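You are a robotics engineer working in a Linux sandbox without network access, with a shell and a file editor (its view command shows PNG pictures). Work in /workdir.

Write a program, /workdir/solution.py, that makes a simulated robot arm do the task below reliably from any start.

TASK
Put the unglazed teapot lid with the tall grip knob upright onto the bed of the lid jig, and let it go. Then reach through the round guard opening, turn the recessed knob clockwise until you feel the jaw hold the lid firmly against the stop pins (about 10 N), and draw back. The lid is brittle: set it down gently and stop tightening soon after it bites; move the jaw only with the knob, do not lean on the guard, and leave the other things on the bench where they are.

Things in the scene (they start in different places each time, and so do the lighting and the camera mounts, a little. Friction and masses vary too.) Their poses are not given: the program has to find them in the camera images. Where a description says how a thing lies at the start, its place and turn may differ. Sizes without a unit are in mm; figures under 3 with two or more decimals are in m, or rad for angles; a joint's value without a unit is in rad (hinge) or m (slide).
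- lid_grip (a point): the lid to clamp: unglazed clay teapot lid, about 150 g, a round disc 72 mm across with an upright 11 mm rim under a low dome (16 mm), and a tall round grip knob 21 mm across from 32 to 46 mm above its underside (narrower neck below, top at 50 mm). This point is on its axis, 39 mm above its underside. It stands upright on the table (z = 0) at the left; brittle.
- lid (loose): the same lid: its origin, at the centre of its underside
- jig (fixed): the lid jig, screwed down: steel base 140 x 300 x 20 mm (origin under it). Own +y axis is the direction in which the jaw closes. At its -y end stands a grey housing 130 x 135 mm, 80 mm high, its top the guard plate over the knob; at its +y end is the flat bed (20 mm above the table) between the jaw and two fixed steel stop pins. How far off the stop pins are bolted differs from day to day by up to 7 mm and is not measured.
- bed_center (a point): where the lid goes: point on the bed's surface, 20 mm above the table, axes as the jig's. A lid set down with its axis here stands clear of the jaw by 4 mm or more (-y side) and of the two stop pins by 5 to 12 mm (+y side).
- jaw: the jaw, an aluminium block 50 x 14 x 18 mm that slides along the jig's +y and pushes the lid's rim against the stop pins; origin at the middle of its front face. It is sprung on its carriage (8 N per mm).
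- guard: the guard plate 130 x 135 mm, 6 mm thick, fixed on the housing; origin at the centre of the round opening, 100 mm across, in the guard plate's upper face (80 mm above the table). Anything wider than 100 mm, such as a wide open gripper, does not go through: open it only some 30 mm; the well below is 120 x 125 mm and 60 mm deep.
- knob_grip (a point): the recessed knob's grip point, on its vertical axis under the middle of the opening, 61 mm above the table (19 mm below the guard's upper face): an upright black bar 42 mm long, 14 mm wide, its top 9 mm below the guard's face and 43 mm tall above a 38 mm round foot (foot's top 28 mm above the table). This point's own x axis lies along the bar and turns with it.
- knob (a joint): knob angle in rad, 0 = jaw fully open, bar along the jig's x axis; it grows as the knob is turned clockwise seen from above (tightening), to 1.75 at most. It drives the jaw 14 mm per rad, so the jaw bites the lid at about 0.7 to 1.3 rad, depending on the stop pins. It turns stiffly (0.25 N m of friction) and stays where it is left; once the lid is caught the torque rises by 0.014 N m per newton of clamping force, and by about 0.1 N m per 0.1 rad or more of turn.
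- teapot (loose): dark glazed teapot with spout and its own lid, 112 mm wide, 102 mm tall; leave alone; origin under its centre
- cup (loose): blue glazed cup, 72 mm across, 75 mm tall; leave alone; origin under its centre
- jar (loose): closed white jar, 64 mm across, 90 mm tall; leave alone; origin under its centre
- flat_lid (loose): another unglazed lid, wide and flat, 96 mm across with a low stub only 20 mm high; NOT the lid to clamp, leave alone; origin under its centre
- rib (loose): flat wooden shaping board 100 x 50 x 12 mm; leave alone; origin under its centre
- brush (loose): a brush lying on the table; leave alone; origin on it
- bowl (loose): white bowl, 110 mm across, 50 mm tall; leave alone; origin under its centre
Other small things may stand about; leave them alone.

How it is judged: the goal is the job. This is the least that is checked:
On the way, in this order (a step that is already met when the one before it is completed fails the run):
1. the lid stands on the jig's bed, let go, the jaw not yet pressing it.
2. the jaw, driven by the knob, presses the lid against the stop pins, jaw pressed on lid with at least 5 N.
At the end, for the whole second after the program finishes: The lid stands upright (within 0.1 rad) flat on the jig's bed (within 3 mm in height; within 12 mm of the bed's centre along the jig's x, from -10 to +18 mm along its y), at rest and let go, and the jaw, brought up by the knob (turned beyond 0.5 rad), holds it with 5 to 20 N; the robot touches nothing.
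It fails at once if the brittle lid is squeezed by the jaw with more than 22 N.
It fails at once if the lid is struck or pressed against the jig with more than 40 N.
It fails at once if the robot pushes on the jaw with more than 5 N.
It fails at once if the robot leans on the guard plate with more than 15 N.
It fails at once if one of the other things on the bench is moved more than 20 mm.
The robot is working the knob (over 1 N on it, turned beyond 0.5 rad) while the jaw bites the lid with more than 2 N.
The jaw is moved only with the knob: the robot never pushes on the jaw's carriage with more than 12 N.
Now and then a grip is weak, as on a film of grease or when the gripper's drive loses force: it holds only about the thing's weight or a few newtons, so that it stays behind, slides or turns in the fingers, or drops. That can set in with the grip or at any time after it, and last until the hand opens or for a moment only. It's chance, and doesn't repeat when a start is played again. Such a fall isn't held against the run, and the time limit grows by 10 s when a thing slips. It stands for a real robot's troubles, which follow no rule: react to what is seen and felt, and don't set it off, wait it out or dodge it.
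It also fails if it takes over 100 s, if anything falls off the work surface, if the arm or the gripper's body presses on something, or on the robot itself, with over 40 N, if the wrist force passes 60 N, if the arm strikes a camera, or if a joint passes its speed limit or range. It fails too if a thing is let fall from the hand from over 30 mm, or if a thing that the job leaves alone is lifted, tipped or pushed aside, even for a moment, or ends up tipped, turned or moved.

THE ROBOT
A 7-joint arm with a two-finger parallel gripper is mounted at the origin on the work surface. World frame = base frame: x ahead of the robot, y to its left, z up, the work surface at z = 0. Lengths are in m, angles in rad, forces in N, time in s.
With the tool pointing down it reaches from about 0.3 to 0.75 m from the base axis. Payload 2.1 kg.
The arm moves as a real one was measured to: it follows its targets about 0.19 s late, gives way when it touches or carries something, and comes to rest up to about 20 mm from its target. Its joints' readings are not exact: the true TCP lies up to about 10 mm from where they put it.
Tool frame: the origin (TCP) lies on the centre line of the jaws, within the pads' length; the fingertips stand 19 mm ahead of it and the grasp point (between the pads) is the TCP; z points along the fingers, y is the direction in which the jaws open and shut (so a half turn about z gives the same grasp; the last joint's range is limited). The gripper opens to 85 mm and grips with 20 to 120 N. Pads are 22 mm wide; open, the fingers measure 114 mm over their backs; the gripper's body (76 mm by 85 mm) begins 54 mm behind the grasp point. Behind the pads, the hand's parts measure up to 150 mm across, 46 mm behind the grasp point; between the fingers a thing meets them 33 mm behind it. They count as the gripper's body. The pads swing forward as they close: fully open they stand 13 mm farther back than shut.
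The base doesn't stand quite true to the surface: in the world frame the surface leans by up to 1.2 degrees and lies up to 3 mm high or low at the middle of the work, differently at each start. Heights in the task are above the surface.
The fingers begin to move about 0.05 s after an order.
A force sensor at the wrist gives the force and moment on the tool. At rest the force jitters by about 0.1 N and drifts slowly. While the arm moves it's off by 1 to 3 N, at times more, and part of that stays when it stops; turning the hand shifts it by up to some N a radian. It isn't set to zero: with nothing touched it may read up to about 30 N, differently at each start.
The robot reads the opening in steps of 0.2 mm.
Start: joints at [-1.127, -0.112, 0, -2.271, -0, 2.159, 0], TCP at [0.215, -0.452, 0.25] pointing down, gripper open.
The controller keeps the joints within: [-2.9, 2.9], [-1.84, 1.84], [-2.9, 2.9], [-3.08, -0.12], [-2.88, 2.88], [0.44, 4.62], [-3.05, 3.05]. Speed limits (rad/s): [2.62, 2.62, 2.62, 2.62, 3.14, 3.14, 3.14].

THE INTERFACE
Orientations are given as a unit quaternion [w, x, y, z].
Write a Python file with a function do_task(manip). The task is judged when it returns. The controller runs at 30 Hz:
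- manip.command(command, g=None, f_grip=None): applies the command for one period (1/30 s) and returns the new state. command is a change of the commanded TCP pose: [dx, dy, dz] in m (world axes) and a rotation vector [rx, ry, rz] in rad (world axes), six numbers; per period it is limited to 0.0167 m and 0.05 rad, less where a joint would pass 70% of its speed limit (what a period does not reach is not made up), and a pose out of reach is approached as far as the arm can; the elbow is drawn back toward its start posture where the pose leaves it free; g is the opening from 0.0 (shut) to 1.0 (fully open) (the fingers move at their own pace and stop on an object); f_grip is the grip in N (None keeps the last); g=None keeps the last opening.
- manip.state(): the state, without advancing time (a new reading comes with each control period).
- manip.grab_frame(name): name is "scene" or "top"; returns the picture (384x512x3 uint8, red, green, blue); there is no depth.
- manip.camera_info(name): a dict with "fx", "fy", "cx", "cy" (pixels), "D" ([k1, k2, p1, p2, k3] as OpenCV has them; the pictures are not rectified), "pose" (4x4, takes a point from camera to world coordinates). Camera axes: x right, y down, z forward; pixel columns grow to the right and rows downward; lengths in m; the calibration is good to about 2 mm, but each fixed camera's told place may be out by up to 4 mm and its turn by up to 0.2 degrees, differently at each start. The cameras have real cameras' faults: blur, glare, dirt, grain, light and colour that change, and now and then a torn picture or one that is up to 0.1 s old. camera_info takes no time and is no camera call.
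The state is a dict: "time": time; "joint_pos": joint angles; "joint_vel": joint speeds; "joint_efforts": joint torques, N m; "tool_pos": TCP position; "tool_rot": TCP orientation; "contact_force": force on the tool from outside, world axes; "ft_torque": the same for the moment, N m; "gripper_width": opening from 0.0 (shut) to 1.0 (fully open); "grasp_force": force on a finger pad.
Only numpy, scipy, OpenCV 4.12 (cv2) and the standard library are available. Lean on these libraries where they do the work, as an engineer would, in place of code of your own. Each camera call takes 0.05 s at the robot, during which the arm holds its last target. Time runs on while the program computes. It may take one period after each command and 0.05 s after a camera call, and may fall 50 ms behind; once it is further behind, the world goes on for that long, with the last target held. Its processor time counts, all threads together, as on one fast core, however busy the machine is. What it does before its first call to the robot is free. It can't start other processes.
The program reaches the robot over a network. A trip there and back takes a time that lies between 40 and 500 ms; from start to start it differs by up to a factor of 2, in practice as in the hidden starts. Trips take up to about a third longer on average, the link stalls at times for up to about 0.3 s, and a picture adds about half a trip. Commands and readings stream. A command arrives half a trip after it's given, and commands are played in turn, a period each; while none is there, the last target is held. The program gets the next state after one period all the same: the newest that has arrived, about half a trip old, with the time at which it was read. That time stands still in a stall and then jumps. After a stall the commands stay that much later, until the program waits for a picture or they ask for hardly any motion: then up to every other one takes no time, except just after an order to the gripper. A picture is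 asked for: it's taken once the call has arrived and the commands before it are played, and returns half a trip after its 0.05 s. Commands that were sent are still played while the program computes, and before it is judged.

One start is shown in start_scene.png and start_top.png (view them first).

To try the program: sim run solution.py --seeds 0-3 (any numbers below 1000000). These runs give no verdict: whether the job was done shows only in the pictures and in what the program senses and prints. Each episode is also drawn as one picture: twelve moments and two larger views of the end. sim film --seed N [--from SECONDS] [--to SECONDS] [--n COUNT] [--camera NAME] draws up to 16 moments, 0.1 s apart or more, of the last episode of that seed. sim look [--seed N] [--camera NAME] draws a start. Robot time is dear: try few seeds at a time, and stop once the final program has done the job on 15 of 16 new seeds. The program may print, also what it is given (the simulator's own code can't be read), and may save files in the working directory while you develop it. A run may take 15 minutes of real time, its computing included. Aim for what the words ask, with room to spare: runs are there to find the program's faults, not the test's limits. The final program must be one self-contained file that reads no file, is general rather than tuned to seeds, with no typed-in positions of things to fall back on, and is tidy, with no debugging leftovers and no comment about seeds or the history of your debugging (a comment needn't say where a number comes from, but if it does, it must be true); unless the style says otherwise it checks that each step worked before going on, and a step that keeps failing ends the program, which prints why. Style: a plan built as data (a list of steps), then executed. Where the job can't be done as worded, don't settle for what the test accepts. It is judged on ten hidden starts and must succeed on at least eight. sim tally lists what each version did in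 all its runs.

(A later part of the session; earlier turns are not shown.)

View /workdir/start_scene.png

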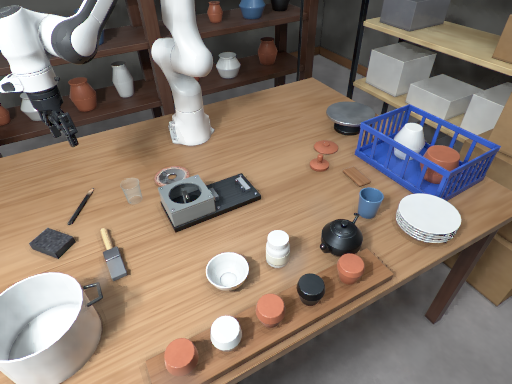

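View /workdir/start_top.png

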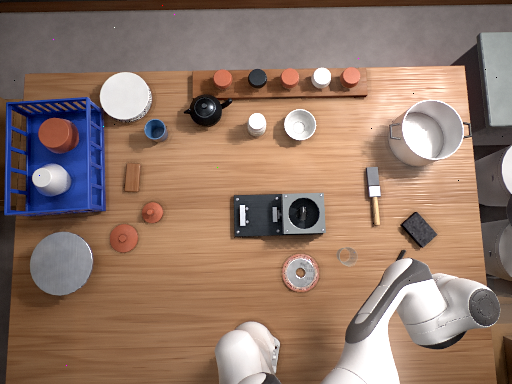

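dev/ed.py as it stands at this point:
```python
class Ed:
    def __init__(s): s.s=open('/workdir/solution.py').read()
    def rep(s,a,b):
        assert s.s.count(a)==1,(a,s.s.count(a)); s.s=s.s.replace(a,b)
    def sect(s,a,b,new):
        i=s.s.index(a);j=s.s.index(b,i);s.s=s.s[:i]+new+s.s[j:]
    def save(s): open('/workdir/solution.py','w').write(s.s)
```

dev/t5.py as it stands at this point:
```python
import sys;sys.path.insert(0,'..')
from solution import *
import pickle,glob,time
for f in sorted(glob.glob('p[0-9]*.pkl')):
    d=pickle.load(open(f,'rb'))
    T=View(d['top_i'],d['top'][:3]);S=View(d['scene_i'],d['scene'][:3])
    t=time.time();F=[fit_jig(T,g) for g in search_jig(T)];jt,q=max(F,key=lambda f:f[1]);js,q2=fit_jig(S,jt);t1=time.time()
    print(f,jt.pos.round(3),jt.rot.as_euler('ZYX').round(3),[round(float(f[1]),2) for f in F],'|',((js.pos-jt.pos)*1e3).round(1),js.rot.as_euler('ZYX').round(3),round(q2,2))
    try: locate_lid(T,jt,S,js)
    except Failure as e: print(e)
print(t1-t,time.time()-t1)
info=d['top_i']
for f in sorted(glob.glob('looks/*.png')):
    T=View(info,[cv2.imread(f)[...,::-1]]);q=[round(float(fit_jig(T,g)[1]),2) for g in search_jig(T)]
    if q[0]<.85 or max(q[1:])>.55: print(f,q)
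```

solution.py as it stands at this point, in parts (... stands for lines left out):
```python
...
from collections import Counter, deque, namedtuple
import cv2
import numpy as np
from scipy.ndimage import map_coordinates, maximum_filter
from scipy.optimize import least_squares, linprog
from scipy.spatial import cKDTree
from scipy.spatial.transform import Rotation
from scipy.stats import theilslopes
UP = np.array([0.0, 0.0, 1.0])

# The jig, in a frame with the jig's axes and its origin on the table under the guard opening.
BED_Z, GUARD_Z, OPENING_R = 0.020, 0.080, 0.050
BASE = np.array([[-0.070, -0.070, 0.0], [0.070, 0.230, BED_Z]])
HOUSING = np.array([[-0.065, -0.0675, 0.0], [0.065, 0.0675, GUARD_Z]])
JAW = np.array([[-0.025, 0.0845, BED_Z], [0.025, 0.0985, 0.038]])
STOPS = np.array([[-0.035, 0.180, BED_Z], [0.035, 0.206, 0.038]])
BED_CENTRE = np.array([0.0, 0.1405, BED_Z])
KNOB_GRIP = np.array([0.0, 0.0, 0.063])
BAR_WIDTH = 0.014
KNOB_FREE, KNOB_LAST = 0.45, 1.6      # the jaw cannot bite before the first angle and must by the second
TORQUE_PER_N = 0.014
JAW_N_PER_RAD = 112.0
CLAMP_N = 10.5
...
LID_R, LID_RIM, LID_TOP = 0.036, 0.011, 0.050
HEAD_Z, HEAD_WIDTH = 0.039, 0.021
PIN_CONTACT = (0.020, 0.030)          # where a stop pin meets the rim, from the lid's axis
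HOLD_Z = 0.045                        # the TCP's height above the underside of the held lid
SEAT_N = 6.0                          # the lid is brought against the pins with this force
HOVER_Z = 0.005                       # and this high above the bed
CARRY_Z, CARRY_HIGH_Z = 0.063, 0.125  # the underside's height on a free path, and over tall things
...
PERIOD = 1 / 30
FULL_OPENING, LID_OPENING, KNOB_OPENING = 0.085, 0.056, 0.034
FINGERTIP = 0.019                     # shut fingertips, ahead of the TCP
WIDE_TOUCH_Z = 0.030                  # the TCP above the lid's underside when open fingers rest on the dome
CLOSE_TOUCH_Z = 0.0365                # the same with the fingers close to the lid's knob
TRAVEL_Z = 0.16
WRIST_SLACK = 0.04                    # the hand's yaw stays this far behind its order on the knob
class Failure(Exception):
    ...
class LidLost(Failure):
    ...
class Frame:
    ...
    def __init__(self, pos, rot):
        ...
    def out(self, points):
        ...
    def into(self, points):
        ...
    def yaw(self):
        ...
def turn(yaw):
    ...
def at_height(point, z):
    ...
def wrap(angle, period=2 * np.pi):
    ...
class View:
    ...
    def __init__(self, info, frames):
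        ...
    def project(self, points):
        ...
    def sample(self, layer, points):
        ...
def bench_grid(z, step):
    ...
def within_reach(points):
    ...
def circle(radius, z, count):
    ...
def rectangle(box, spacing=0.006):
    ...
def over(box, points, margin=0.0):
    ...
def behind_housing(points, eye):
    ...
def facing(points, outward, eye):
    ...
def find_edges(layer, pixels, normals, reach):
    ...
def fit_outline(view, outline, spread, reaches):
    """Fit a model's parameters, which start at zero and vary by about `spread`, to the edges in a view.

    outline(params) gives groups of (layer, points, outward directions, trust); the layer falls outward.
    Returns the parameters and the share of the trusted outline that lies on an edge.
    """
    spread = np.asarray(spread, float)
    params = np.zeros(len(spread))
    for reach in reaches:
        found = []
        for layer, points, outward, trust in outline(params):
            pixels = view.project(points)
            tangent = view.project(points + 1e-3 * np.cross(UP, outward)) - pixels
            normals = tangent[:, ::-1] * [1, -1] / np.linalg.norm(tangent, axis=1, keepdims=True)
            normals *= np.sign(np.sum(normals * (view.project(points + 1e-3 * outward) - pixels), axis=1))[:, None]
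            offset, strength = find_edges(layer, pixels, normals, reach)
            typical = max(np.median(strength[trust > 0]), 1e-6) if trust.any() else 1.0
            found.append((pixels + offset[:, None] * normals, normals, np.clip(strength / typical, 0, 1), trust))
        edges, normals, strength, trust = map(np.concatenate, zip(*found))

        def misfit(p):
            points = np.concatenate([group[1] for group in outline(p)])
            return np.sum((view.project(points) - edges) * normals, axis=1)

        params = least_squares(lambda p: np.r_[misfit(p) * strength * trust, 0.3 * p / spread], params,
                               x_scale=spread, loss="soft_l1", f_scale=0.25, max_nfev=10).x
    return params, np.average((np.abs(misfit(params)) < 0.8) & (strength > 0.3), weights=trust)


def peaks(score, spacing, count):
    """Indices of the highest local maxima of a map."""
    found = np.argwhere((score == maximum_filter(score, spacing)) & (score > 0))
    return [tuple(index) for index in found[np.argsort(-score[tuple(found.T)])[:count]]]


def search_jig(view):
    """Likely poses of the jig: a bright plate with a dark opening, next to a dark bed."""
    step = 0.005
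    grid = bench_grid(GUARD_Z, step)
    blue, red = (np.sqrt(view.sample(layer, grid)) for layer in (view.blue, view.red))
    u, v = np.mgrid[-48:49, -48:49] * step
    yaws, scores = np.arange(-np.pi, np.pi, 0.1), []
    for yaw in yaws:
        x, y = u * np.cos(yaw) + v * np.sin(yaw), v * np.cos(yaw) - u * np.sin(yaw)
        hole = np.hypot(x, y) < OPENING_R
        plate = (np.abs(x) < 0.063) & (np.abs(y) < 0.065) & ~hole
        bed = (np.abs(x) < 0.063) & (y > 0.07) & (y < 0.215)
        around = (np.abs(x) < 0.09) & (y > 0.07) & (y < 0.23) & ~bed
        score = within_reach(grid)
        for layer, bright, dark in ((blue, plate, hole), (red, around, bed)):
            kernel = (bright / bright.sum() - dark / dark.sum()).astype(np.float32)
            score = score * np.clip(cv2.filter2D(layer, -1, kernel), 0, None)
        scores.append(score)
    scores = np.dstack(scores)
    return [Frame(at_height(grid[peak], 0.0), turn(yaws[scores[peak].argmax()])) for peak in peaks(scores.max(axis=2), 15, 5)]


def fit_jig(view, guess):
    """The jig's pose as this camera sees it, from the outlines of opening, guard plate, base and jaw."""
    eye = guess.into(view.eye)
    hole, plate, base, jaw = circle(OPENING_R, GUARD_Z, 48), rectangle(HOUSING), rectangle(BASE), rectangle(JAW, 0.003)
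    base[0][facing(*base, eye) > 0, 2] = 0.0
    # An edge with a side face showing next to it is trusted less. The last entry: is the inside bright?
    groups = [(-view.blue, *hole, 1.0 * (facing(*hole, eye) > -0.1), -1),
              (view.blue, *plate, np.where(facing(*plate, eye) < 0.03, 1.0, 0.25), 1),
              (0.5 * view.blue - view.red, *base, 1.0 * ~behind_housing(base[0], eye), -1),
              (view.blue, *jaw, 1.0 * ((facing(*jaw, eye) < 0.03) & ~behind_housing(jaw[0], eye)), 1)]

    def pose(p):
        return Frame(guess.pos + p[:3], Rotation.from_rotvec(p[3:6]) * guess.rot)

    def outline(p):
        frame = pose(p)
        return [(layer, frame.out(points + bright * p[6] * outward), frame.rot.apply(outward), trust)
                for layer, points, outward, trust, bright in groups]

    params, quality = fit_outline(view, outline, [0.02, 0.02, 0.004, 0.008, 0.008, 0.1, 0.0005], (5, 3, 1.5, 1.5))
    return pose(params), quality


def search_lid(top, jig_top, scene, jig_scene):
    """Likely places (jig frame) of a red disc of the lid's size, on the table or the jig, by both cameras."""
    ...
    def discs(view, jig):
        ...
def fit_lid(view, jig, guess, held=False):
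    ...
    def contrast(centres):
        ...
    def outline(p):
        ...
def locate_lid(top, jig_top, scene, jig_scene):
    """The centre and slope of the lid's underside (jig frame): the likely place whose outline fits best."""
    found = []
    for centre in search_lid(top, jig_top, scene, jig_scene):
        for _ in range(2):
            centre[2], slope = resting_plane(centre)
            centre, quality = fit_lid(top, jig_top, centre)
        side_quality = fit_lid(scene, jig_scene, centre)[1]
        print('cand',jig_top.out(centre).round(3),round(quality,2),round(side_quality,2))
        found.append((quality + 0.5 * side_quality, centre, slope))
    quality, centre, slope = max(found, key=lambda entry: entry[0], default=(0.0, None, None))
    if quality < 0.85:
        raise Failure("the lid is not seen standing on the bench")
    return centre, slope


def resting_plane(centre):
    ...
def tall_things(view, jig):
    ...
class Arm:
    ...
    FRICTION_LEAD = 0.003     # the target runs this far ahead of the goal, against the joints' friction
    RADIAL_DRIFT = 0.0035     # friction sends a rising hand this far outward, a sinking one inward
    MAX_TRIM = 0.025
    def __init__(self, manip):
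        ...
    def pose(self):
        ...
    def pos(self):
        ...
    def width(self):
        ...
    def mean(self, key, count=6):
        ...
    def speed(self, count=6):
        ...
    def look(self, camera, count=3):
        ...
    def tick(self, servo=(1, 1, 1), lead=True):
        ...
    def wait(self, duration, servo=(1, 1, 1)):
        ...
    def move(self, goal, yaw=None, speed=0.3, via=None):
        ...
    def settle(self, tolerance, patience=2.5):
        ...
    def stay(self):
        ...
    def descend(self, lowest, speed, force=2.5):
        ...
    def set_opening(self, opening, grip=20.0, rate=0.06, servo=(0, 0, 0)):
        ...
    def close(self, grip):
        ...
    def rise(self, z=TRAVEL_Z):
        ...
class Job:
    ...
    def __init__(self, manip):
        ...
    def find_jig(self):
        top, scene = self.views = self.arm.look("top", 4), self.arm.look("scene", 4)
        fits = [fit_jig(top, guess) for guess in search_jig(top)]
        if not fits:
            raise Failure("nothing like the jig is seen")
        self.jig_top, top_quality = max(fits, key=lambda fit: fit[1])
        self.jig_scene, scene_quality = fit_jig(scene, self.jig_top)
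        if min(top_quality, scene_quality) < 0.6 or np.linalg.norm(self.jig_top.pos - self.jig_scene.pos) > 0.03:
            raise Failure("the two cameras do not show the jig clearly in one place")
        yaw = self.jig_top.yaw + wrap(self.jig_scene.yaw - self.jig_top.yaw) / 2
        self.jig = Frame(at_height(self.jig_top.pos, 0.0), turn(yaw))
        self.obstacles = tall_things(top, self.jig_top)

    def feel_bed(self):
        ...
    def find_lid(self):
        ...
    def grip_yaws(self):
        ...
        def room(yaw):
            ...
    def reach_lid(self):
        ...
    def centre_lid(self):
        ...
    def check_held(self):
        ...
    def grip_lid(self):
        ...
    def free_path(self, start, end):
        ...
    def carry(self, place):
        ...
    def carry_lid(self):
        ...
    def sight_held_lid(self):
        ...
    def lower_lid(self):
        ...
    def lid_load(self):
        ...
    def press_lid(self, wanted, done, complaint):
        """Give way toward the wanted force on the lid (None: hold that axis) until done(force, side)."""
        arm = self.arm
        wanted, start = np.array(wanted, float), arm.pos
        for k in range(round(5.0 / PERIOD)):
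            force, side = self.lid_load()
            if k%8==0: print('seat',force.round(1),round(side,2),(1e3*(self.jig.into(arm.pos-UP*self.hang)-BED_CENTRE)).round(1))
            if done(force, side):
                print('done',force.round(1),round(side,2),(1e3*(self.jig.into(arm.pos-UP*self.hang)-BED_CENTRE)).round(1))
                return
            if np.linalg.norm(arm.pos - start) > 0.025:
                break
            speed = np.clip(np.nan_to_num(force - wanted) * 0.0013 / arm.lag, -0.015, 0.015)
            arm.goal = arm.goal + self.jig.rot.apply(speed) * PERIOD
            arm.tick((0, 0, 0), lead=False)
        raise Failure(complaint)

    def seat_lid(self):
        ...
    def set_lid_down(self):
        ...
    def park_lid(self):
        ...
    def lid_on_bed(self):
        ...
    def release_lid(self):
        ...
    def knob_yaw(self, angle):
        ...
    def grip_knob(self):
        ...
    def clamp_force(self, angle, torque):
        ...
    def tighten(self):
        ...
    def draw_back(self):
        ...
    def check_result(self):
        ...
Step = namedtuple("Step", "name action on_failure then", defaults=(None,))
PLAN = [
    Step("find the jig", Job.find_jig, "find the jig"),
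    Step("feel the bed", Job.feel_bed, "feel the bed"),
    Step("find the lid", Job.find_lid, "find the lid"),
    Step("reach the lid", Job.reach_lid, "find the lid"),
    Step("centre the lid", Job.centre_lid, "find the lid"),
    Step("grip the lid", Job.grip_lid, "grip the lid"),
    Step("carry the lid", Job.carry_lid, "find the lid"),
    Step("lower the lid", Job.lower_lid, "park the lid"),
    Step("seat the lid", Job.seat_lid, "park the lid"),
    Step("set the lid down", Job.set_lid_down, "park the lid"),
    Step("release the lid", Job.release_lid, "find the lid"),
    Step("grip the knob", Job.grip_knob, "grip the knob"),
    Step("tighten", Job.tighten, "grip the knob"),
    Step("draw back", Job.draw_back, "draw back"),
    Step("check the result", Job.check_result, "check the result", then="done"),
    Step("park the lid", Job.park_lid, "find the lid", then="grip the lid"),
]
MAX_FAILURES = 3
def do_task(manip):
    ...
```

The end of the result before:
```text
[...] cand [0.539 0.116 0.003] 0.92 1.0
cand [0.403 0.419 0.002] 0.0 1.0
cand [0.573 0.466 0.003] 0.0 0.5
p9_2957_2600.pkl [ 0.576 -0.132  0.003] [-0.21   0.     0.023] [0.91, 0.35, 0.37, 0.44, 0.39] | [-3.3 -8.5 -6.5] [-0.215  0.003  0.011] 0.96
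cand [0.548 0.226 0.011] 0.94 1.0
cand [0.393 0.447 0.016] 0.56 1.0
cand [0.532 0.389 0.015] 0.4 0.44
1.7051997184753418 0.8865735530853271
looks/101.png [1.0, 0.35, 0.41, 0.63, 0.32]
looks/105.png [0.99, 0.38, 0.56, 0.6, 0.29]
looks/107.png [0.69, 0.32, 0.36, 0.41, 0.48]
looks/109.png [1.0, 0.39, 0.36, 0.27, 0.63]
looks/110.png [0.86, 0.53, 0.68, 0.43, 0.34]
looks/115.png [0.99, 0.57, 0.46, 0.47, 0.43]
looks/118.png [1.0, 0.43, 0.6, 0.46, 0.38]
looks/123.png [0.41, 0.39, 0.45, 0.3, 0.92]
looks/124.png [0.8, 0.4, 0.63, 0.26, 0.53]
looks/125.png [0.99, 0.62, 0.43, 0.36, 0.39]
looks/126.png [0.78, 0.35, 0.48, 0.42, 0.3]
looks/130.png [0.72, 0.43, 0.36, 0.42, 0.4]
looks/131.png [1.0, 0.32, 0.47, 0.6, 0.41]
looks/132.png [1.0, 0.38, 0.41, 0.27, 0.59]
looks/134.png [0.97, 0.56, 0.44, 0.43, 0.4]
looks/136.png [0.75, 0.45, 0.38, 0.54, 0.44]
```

```bash
cd /workdir/dev; python3 - <<'E'
from ed import *
e=Ed()
e.sect("def search_jig","def fit_jig",'''def search_jig(view):
    """Likely poses of the jig: an evenly bright ring around a dark opening, next to a dark bed."""
    step = 0.004
    grid = bench_grid(GUARD_Z, step)
    blue = np.sqrt(view.sample(view.blue, grid))
    radius = np.hypot(*np.mgrid[-16:17, -16:17]) * step
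    ring, hole = np.abs(radius - OPENING_R - 0.008) < 0.004, np.abs(radius - OPENING_R + 0.012) < 0.008
    bright, dark, squares = (cv2.filter2D(layer, -1, np.float32(mask / mask.sum()))
                             for layer, mask in ((blue, ring), (blue, hole), (blue ** 2, ring)))
    score = (bright - dark) / (np.sqrt(np.abs(squares - bright ** 2)) + 0.2) * within_reach(grid)
    bed, outward = rectangle(BASE)
    bed, outward = bed[bed[:, 1] > HOUSING[1, 1]], outward[bed[:, 1] > HOUSING[1, 1]]

    def bed_contrast(pose):
        outside, inside = (view.sample(view.red, pose.out(bed + gap * outward)) for gap in (0.008, -0.008))
        return np.mean(np.tanh((outside - inside) / 30))

    return [max((Frame(at_height(grid[peak], 0.0), turn(yaw)) for yaw in np.arange(-np.pi, np.pi, 0.05)), key=bed_contrast)
            for peak in peaks(score, 15, 4)]


''')
e.rep('''x_scale=spread, loss="soft_l1", f_scale=0.25, max_nfev=10).x''','''bounds=(-3 * spread, 3 * spread), x_scale=spread, loss="soft_l1", f_scale=0.25,
                               max_nfev=12).x''')
e.rep("[0.02, 0.02, 0.004, 0.008, 0.008, 0.1, 0.0005]","[0.02, 0.02, 0.004, 0.008, 0.008, 0.1, 0.0005]")
e.rep("fit_jig(scene, self.jig_top)","fit_jig(scene, Frame(at_height(self.jig_top.pos, 0.0), turn(self.jig_top.yaw)))")
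e.save()
E
sed -i 's/js,q2=fit_jig(S,jt)/js,q2=fit_jig(S,Frame(at_height(jt.pos,0),turn(jt.yaw)))/; s/q\[0\]<.85 or max(q\[1:\])>.55/q[0]<.8/' t5.py; python3 t5.py
cat > t9.py <<'E'
import sys;sys.path.insert(0,'..')
from solution import *
import pickle,glob
rows=[]
for n in sys.argv[1:]:
    d=pickle.load(open(glob.glob(f'p{n}_*.pkl')[0],'rb'))
    T=View(d['top_i'],d['top'][:3]);S=View(d['scene_i'],d['scene'][:3]);jt,q=max([fit_jig(T,g) for g in search_jig(T)],key=lambda f:f[1]);js,q2=fit_jig(S,Frame(at_height(jt.pos,0),turn(jt.yaw)))
    r=[]
    for V,j in((T,jt),(S,js)):
        c=V.project(j.out(np.array([0,.08,.04]))).astype(int)-[64,48]
        im=cv2.resize(V.image[c[1]:c[1]+96,c[0]:c[0]+128],None,fx=4,fy=4,interpolation=cv2.INTER_CUBIC).clip(0,255).astype('u1')
        for p in V.project(j.out(np.r_[circle(.05,.08,48)[0],rectangle(HOUSING)[0],rectangle(BASE)[0],rectangle(JAW)[0],rectangle(STOPS)[0]])):
            cv2.circle(im,tuple(((p-c+.5)*4-.5).round().astype(int)),1,(0,255,0),-1)
        r.append(im)
    rows.append(np.vstack(r))
cv2.imwrite('../z.png',np.hstack(rows)[...,::-1])
E
python3 t9.py 10 9 6
```

View /workdir/z.png

```text
p0.pkl [ 0.435 -0.024  0.008] [0.071 0.006 0.003] [1.0, 0.34, 0.35, 0.29] | [-5.9 -0.2 -0.2] [0.071 0.002 0.016] 0.96
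cand [0.637 0.331 0.008] 1.0 0.92
cand [0.417 0.427 0.009] 0.33 0.58
cand [0.623 0.462 0.008] 0.0 0.64
p10_4218_4140.pkl [ 0.605 -0.239  0.009] [ 0.293  0.004 -0.006] [0.95, 0.34, 0.32, 0.49] | [-3.6  6.3 -9.3] [ 0.283  0.005 -0.009] 0.9
cand [0.531 0.114 0.007] 0.73 1.0
cand [0.38  0.416 0.005] 0.56 0.6
cand [0.6   0.377 0.005] 0.5 0.41
p11_4228_979.pkl [ 0.524 -0.222  0.003] [0.047 0.002 0.   ] [0.96, 0.53, 0.33, 0.36] | [-0.9  0.8 -5.8] [ 0.042 -0.002  0.002] 0.97
cand [0.614 0.334 0.003] 1.0 1.0
cand [0.604 0.456 0.003] 0.29 0.53
cand [0.358 0.407 0.003] 0.33 0.69
p12_4225_8724.pkl [ 0.528 -0.224  0.006] [ 0.228 -0.006  0.   ] [1.0, 0.27, 0.42, 0.44] | [-2.8 -1.3 -2.4] [ 0.231 -0.005 -0.007] 0.94
cand [0.541 0.151 0.006] 0.81 0.97
cand [0.359 0.436 0.006] 0.35 0.64
cand [0.573 0.458 0.007] 0.0 0.0
p13_4221_1851.pkl [ 0.652 -0.136  0.   ] [0.294 0.001 0.015] [1.0, 0.26, 0.38, 0.48] | [-1.6  3.2 -6.8] [0.289 0.011 0.01 ] 0.92
cand [0.402 0.252 0.007] 1.0 1.0
cand [0.379 0.372 0.009] 0.33 0.58
cand [0.554 0.387 0.008] 0.38 0.5
p14_5582_129.pkl [ 0.537 -0.167 -0.001] [ 0.266  0.006 -0.001] [0.97, 0.35, 0.46, 0.41] | [-5.7  1.  -2. ] [0.262 0.006 0.001] 0.94
cand [ 0.446  0.307 -0.001] 1.0 1.0
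cand [ 0.347  0.422 -0.001] 0.31 0.64
cand [ 0.571  0.363 -0.002] 0.48 0.49
p15_5585_1881.pkl [ 0.506 -0.293  0.002] [-0.095  0.006 -0.009] [0.97, 0.25, 0.4, 0.36] | [-0.9 -1.   1.2] [-0.092  0.004 -0.02 ] 1.0
cand [ 0.457  0.16  -0.002] 1.0 1.0
cand [ 0.374  0.378 -0.003] 0.33 0.5
cand [ 0.733  0.087 -0.003] 0.0 0.51
p1_2124_2653.pkl [ 0.531 -0.256 -0.002] [ 0.047 -0.019  0.005] [1.0, 0.24, 0.32, 0.41] | [ 0.3  1.7 -3.7] [ 0.048 -0.018  0.008] 0.98
cand [0.504 0.211 0.001] 0.94 1.0
cand [0.396 0.416 0.   ] 0.33 0.61
cand [0.556 0.415 0.003] 0.0 0.0
p2_2129_6590.pkl [ 0.426 -0.074  0.007] [-0.256  0.02  -0.011] [1.0, 0.34, 0.49, 0.31] | [-2.5  2.1 -2.7] [-0.25   0.012 -0.005] 1.0
cand [0.635 0.224 0.   ] 1.0 1.0
cand [0.383 0.408 0.005] 0.33 0.53
cand [0.595 0.395 0.   ] 0.0 0.0
p3_2126_849.pkl [ 0.613 -0.196 -0.001] [ 0.263  0.002 -0.006] [0.96, 0.38, 0.39, 0.42] | [ 6.9 -8.2 -0. ] [ 0.277  0.011 -0.001] 0.87
cand [ 0.419  0.297 -0.004] 1.0 0.94
cand [ 0.397  0.419 -0.004] 0.31 0.63
cand [ 0.548  0.394 -0.004] 0.33 0.58
p4_2123_217.pkl [ 0.559 -0.222 -0.003] [-0.245 -0.012  0.017] [1.0, 0.41, 0.49, 0.44] | [-10.2   3.3  -5.3] [-0.245  0.     0.017] 1.0
cand [0.528 0.254 0.002] 1.0 1.0
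cand [0.368 0.426 0.002] 0.46 0.5
cand [0.602 0.382 0.005] 0.46 0.0
p5_3340_1305.pkl [ 0.574 -0.219 -0.005] [-0.137 -0.016  0.013] [0.97, 0.31, 0.41, 0.35] | [ 1.7 -3.   1.2] [-0.123  0.007  0.011] 0.92
cand [0.556 0.334 0.001] 1.0 1.0
cand [ 0.398  0.417 -0.001] 0.33 0.58
cand [ 0.301 -0.025 -0.007] 0.0 0.0
p6_2956_10184.pkl [ 0.623 -0.233  0.001] [ 0.185 -0.006  0.006] [0.93, 0.36, 0.42, 0.44] | [-2.3 -3.9  1.4] [0.186 0.01  0.008] 0.94
cand [0.608 0.108 0.003] 1.0 1.0
cand [0.407 0.402 0.004] 0.31 0.67
cand [0.632 0.353 0.005] 0.0 0.0
p7_2955_1448.pkl [ 0.458 -0.232  0.004] [-0.17   0.001  0.006] [0.99, 0.38, 0.27, 0.47] | [ -4.1  -4.5 -12.6] [-0.17  -0.006  0.008] 1.0
cand [0.519 0.39  0.008] 1.0 1.0
cand [0.395 0.412 0.008] 0.48 0.53
cand [0.762 0.068 0.006] 0.48 0.39
p8_2952_1032.pkl [ 0.447 -0.229  0.003] [-0.155 -0.002 -0.001] [0.99, 0.29, 0.37, 0.32] | [-0.2 -0.5 -6.5] [-0.15  -0.005  0.004] 0.94
cand [0.539 0.116 0.003] 0.92 1.0
cand [0.395 0.42  0.002] 0.33 0.61
cand [0.573 0.466 0.003] 0.0 0.5
p9_2957_2600.pkl [ 0.576 -0.132  0.004] [-0.21   0.001  0.022] [0.91, 0.2, 0.6, 0.32] | [-3.7 -8.3 -6.8] [-0.213  0.003  0.008] 0.95
cand [0.548 0.226 0.011] 0.94 1.0
cand [0.393 0.447 0.016] 0.56 0.56
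cand [0.532 0.389 0.015] 0.38 0.42
1.0826165676116943 0.7593522071838379
```

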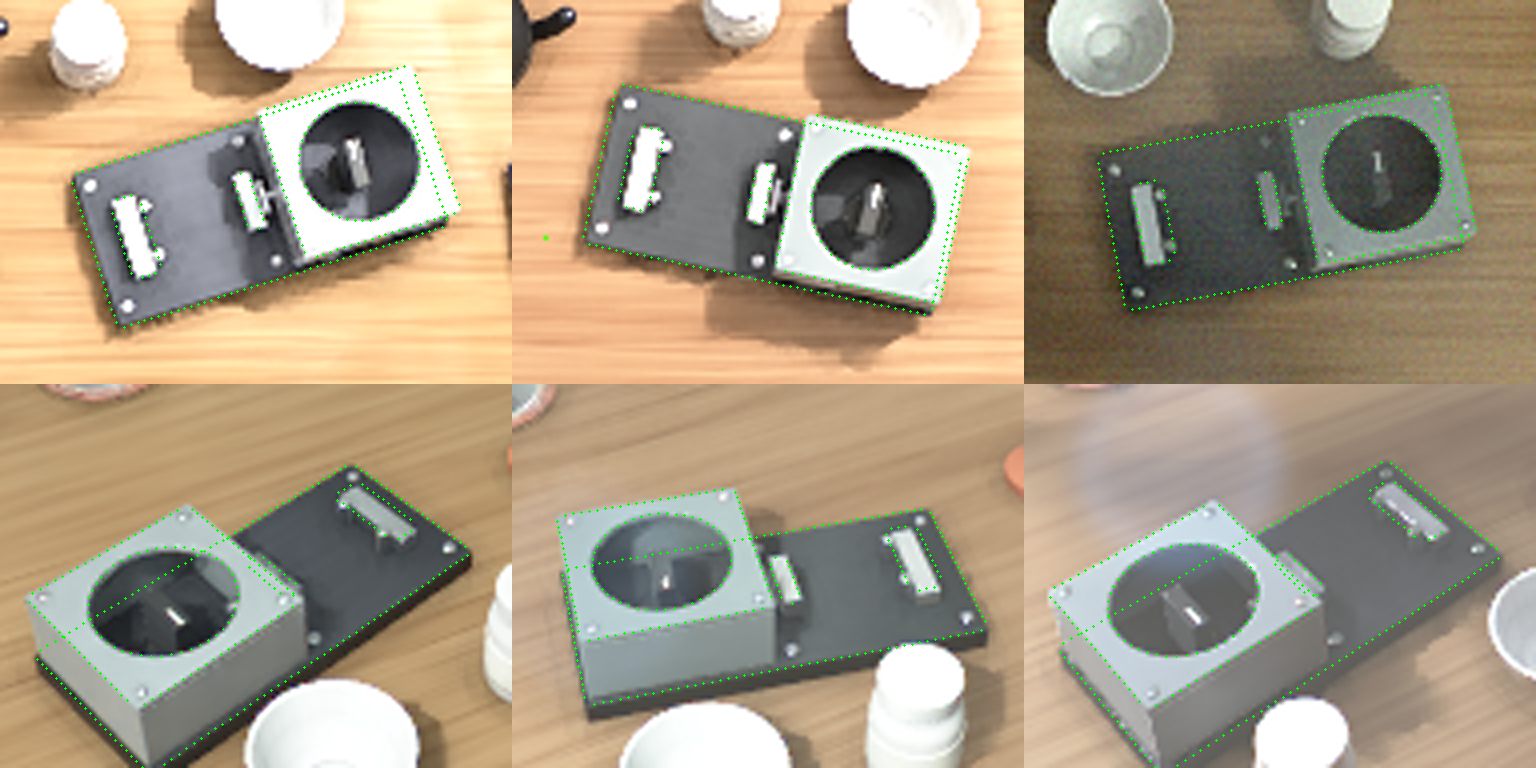

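```bash
cd /workdir/dev; python3 - <<'E'
from ed import *
e=Ed()
e.rep("[0.035, 0.206, 0.038]","[0.035, 0.206, 0.035]")
e.rep("if quality < 0.85:","if quality < 0.95:")
e.rep("            if k%8==0: print('seat',force.round(1),round(side,2),(1e3*(self.jig.into(arm.pos-UP*self.hang)-BED_CENTRE)).round(1))\n","")
e.save()
E
cd ..; cat > dev/lean_tail.py <<'E'
_l=Job.lower_lid
def _lean(self):
    if not hasattr(self,'did'):
        self.did=1;a=self.arm
        off=[0,0.018,0] if self.jig.yaw>0 else [0.0,-0.016,0]
        a.move(self.jig.out(BED_CENTRE+off)+UP*(self.hang+.03));a.settle(.003,1);print('DROP',off);a.opening=.035;w=a.watch;a.watch=None;a.wait(.5);a.rise(.14);a.opening=0;a.watch=w;a.wait(1)
    _l(self)
Job.lower_lid=_lean
E
cat > dev/knob_tail.py <<'E'
def HOOK(r,c,g,f):
    j=r.job
    if not hasattr(r,'n'): r.n=0
    if r.n==0 and j.knob_angle>.6 and len(j.free_turning)>20 and j.clamp_force(j.knob_angle,j.arm.mean('ft_torque',3)[2])>4: r.n=1;print('KNOB SLIP',j.knob_angle)
    if 0<r.n<8: r.n+=1;g=0.19
    return c,g,f
E
cat solution.py dev/rec_tail.py dev/lean_tail.py > rec.py; sim run rec.py --seeds 118,123; cat solution.py dev/rec_tail.py dev/knob_tail.py > rec.py; sim run rec.py --seeds 133,146
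```

```text
seed 118: ran (60.49 s, 0.53 s of it while the program computed)
  peaks (forces smoothed over 0.04 s; joint_speed as a share of its limit): {'wrist_N': 13.8, 'joint_speed': 0.39}
  printed:
      0.0 s  find the jig
      1.9 s  feel the bed
      7.4 s  find the lid
    cand [0.519 0.39  0.008] 1.0 1.0
    cand [0.395 0.412 0.008] 0.48 0.53
    cand [0.762 0.068 0.006] 0.52 0.41
      7.4 s  reach the lid
     15.5 s  centre the lid
     19.3 s  grip the lid
     23.5 s  carry the lid
     28.1 s  lower the lid
    sight [ 3.8 -4.9  0. ] 0.9
     32.4 s  seat the lid
    done [-0.1 -4.4  1.4] -0.17 [1.1 4.8 3.9]
    done [-2.6 -6.1  2.5] 0.32 [5.2 5.6 4.6]
     35.1 s  set the lid down
    done [-5.  -6.   4.9] 0.38 [9.7 5.3 4.7]
    done [-1.4 -0.9  3.4] -1.23 [8.8 4.7 4.1]
     36.9 s  release the lid
    released [-1.9  4.5  0. ] [10.5 -1.6  4.1]
     39.9 s  grip the knob
     45.6 s  tighten
    the jaw holds with 11.2 N at 0.90 rad
     52.4 s  draw back
     55.6 s  check the result
    end [-1.8  4.9  0. ]
    The lid is clamped.
    finished at 56.5 lag 0.34
    end TOP lid [-0.4  3.   0. ] 1.0
    dev/run_14_014.pk
seed 123: ran (66.92 s, 0.48 s of it while the program computed)
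  peaks (forces smoothed over 0.04 s; joint_speed as a share of its limit): {'wrist_N': 12.78, 'joint_speed': 0.39}
  printed:
      0.0 s  find the jig
      2.7 s  feel the bed
      8.4 s  find the lid
    cand [0.608 0.108 0.004] 1.0 1.0
    cand [0.411 0.404 0.005] 0.29 0.67
    cand [0.632 0.352 0.006] 0.0 0.0
      8.4 s  reach the lid
     16.6 s  centre the lid
     21.2 s  grip the lid
     25.8 s  carry the lid
     29.0 s  lower the lid
    sight [ -2.4 -11.7  -0. ] 0.75
     33.3 s  seat the lid
    done [-1.6 -4.2  1.3] 0.78 [3.9 7.2 3.6]
    done [ 2.1 -5.   1.2] 0.15 [-2.  10.1  1.9]
     37.1 s  set the lid down
    done [ 2.6 -4.7  4.6] -0.01 [-2.5 10.3  2. ]
    done [-0.9 -2.9  3.4] 0.93 [-1.4 10.1  1.5]
     39.8 s  release the lid
    released [-4.  10.2  0. ] [3.7 0.1 1.5]
     43.1 s  grip the knob
     48.7 s  tighten
    the jaw holds with 11.2 N at 1.21 rad
     57.8 s  draw back
     61.1 s  check the result
    end [-4.9 13.5  0. ]
    The lid is clamped.
    finished at 62.3 lag 0.4
    end TOP lid [-0.5  7.8  0. ] 1.0
    dev/run_15_101.pk
seed 118 drawn, picture: /workdir/pics/film_34_118.png
seed 123 drawn, picture: /workdir/pics/film_34_123.png
2 run
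seed 133: ran (64.83 s, 0.55 s of it while the program computed)
  peaks (forces smoothed over 0.04 s; joint_speed as a share of its limit): {'wrist_N': 12.32, 'joint_speed': 0.44}
  printed:
      0.0 s  find the jig
      1.6 s  feel the bed
      7.0 s  find the lid
    cand [0.614 0.334 0.003] 1.0 1.0
    cand [0.604 0.456 0.003] 0.25 0.53
    cand [0.358 0.406 0.003] 0.33 0.64
      7.0 s  reach the lid
     15.5 s  centre the lid
     19.1 s  grip the lid
     23.2 s  carry the lid
     29.2 s  lower the lid
    sight [-4.9 -4.3  0. ] 1.0
     33.7 s  seat the lid
    done [-0.4 -4.4  1. ] 0.33 [1.7 5.4 4.5]
    done [ 2.4 -5.7  1. ] -0.23 [-0.   6.1  1.8]
     36.3 s  set the lid down
    done [ 2.  -4.3  4.5] -0.23 [0.4 6.1 1.1]
    done [ 0.3 -2.1  4.1] 0.24 [1.  5.7 0.9]
     38.4 s  release the lid
    released [-1.   6.2  0. ] [ 2.9 -0.5  0.9]
     41.4 s  grip the knob
     46.1 s  tighten
    KNOB SLIP 0.9341632378768381
    gave 0.01566926229508197 0.012914227166276347 0.0 -1.4801202363636143 0.9825295389024102
    'tighten' failed: the grip on the knob gave way
     52.8 s  grip the knob
     55.2 s  tighten
    the jaw holds with 11.6 N at 1.04 rad
     57.0 s  draw back
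     60.2 s  check the result
    end [-1.   7.7  0. ]
    The lid is clamped.
    finished at 60.9 lag 0.32
    end TOP lid [0.6 5.6 0. ] 1.0
    dev/run_17_009.pk
seed 146: ran (61.77 s, 0.47 s of it while the program computed)
  peaks (forces smoothed over 0.04 s; joint_speed as a share of its limit): {'wrist_N': 11.11, 'joint_speed': 0.41}
  printed:
      0.0 s  find the jig
      1.7 s  feel the bed
      6.8 s  find the lid
    cand [ 0.457  0.16  -0.002] 1.0 1.0
    cand [ 0.374  0.378 -0.003] 0.33 0.56
    cand [ 0.772  0.035 -0.003] 0.0 0.48
      6.8 s  reach the lid
     14.7 s  centre the lid
     18.3 s  grip the lid
     22.2 s  carry the lid
     26.0 s  lower the lid
    sight [ 3.4 -5.   0. ] 0.89
     30.2 s  seat the lid
    done [-1.2 -4.3  0.8] 0.65 [1.9 1.  2.5]
    done [ 2.6 -5.9  0.9] -0.23 [-2.6  3.5 -0. ]
     33.3 s  set the lid down
    done [ 2.5 -4.1  4.7] -0.47 [-2.8  3.4 -0.1]
    done [-1.1 -1.3  4.1] 1.89 [-2.1  3.2 -0.3]
     36.2 s  release the lid
    released [-1.7  4.8  0. ] [ 0.2 -1.7 -0.3]
     39.1 s  grip the knob
     44.2 s  tighten
    KNOB SLIP 0.918383503676738
    gave 0.01584145199063232 0.012914227166276347 0.0 -2.3840549597603076 0.9474893120250911
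    'tighten' failed: the grip on the knob gave way
     50.4 s  grip the knob
     52.5 s  tighten
    the jaw holds with 11.2 N at 1.00 rad
     54.2 s  draw back
     57.2 s  check the result
    end [0.8 5.8 0. ]
    The lid is clamped.
    finished at 57.9 lag 0.32
    end TOP lid [0.5 5.4 0. ] 0.96
    dev/run_16_018.pk
seed 133 drawn, picture: /workdir/pics/film_36_133.png
seed 146 drawn, picture: /workdir/pics/film_36_146.png
2 run
```

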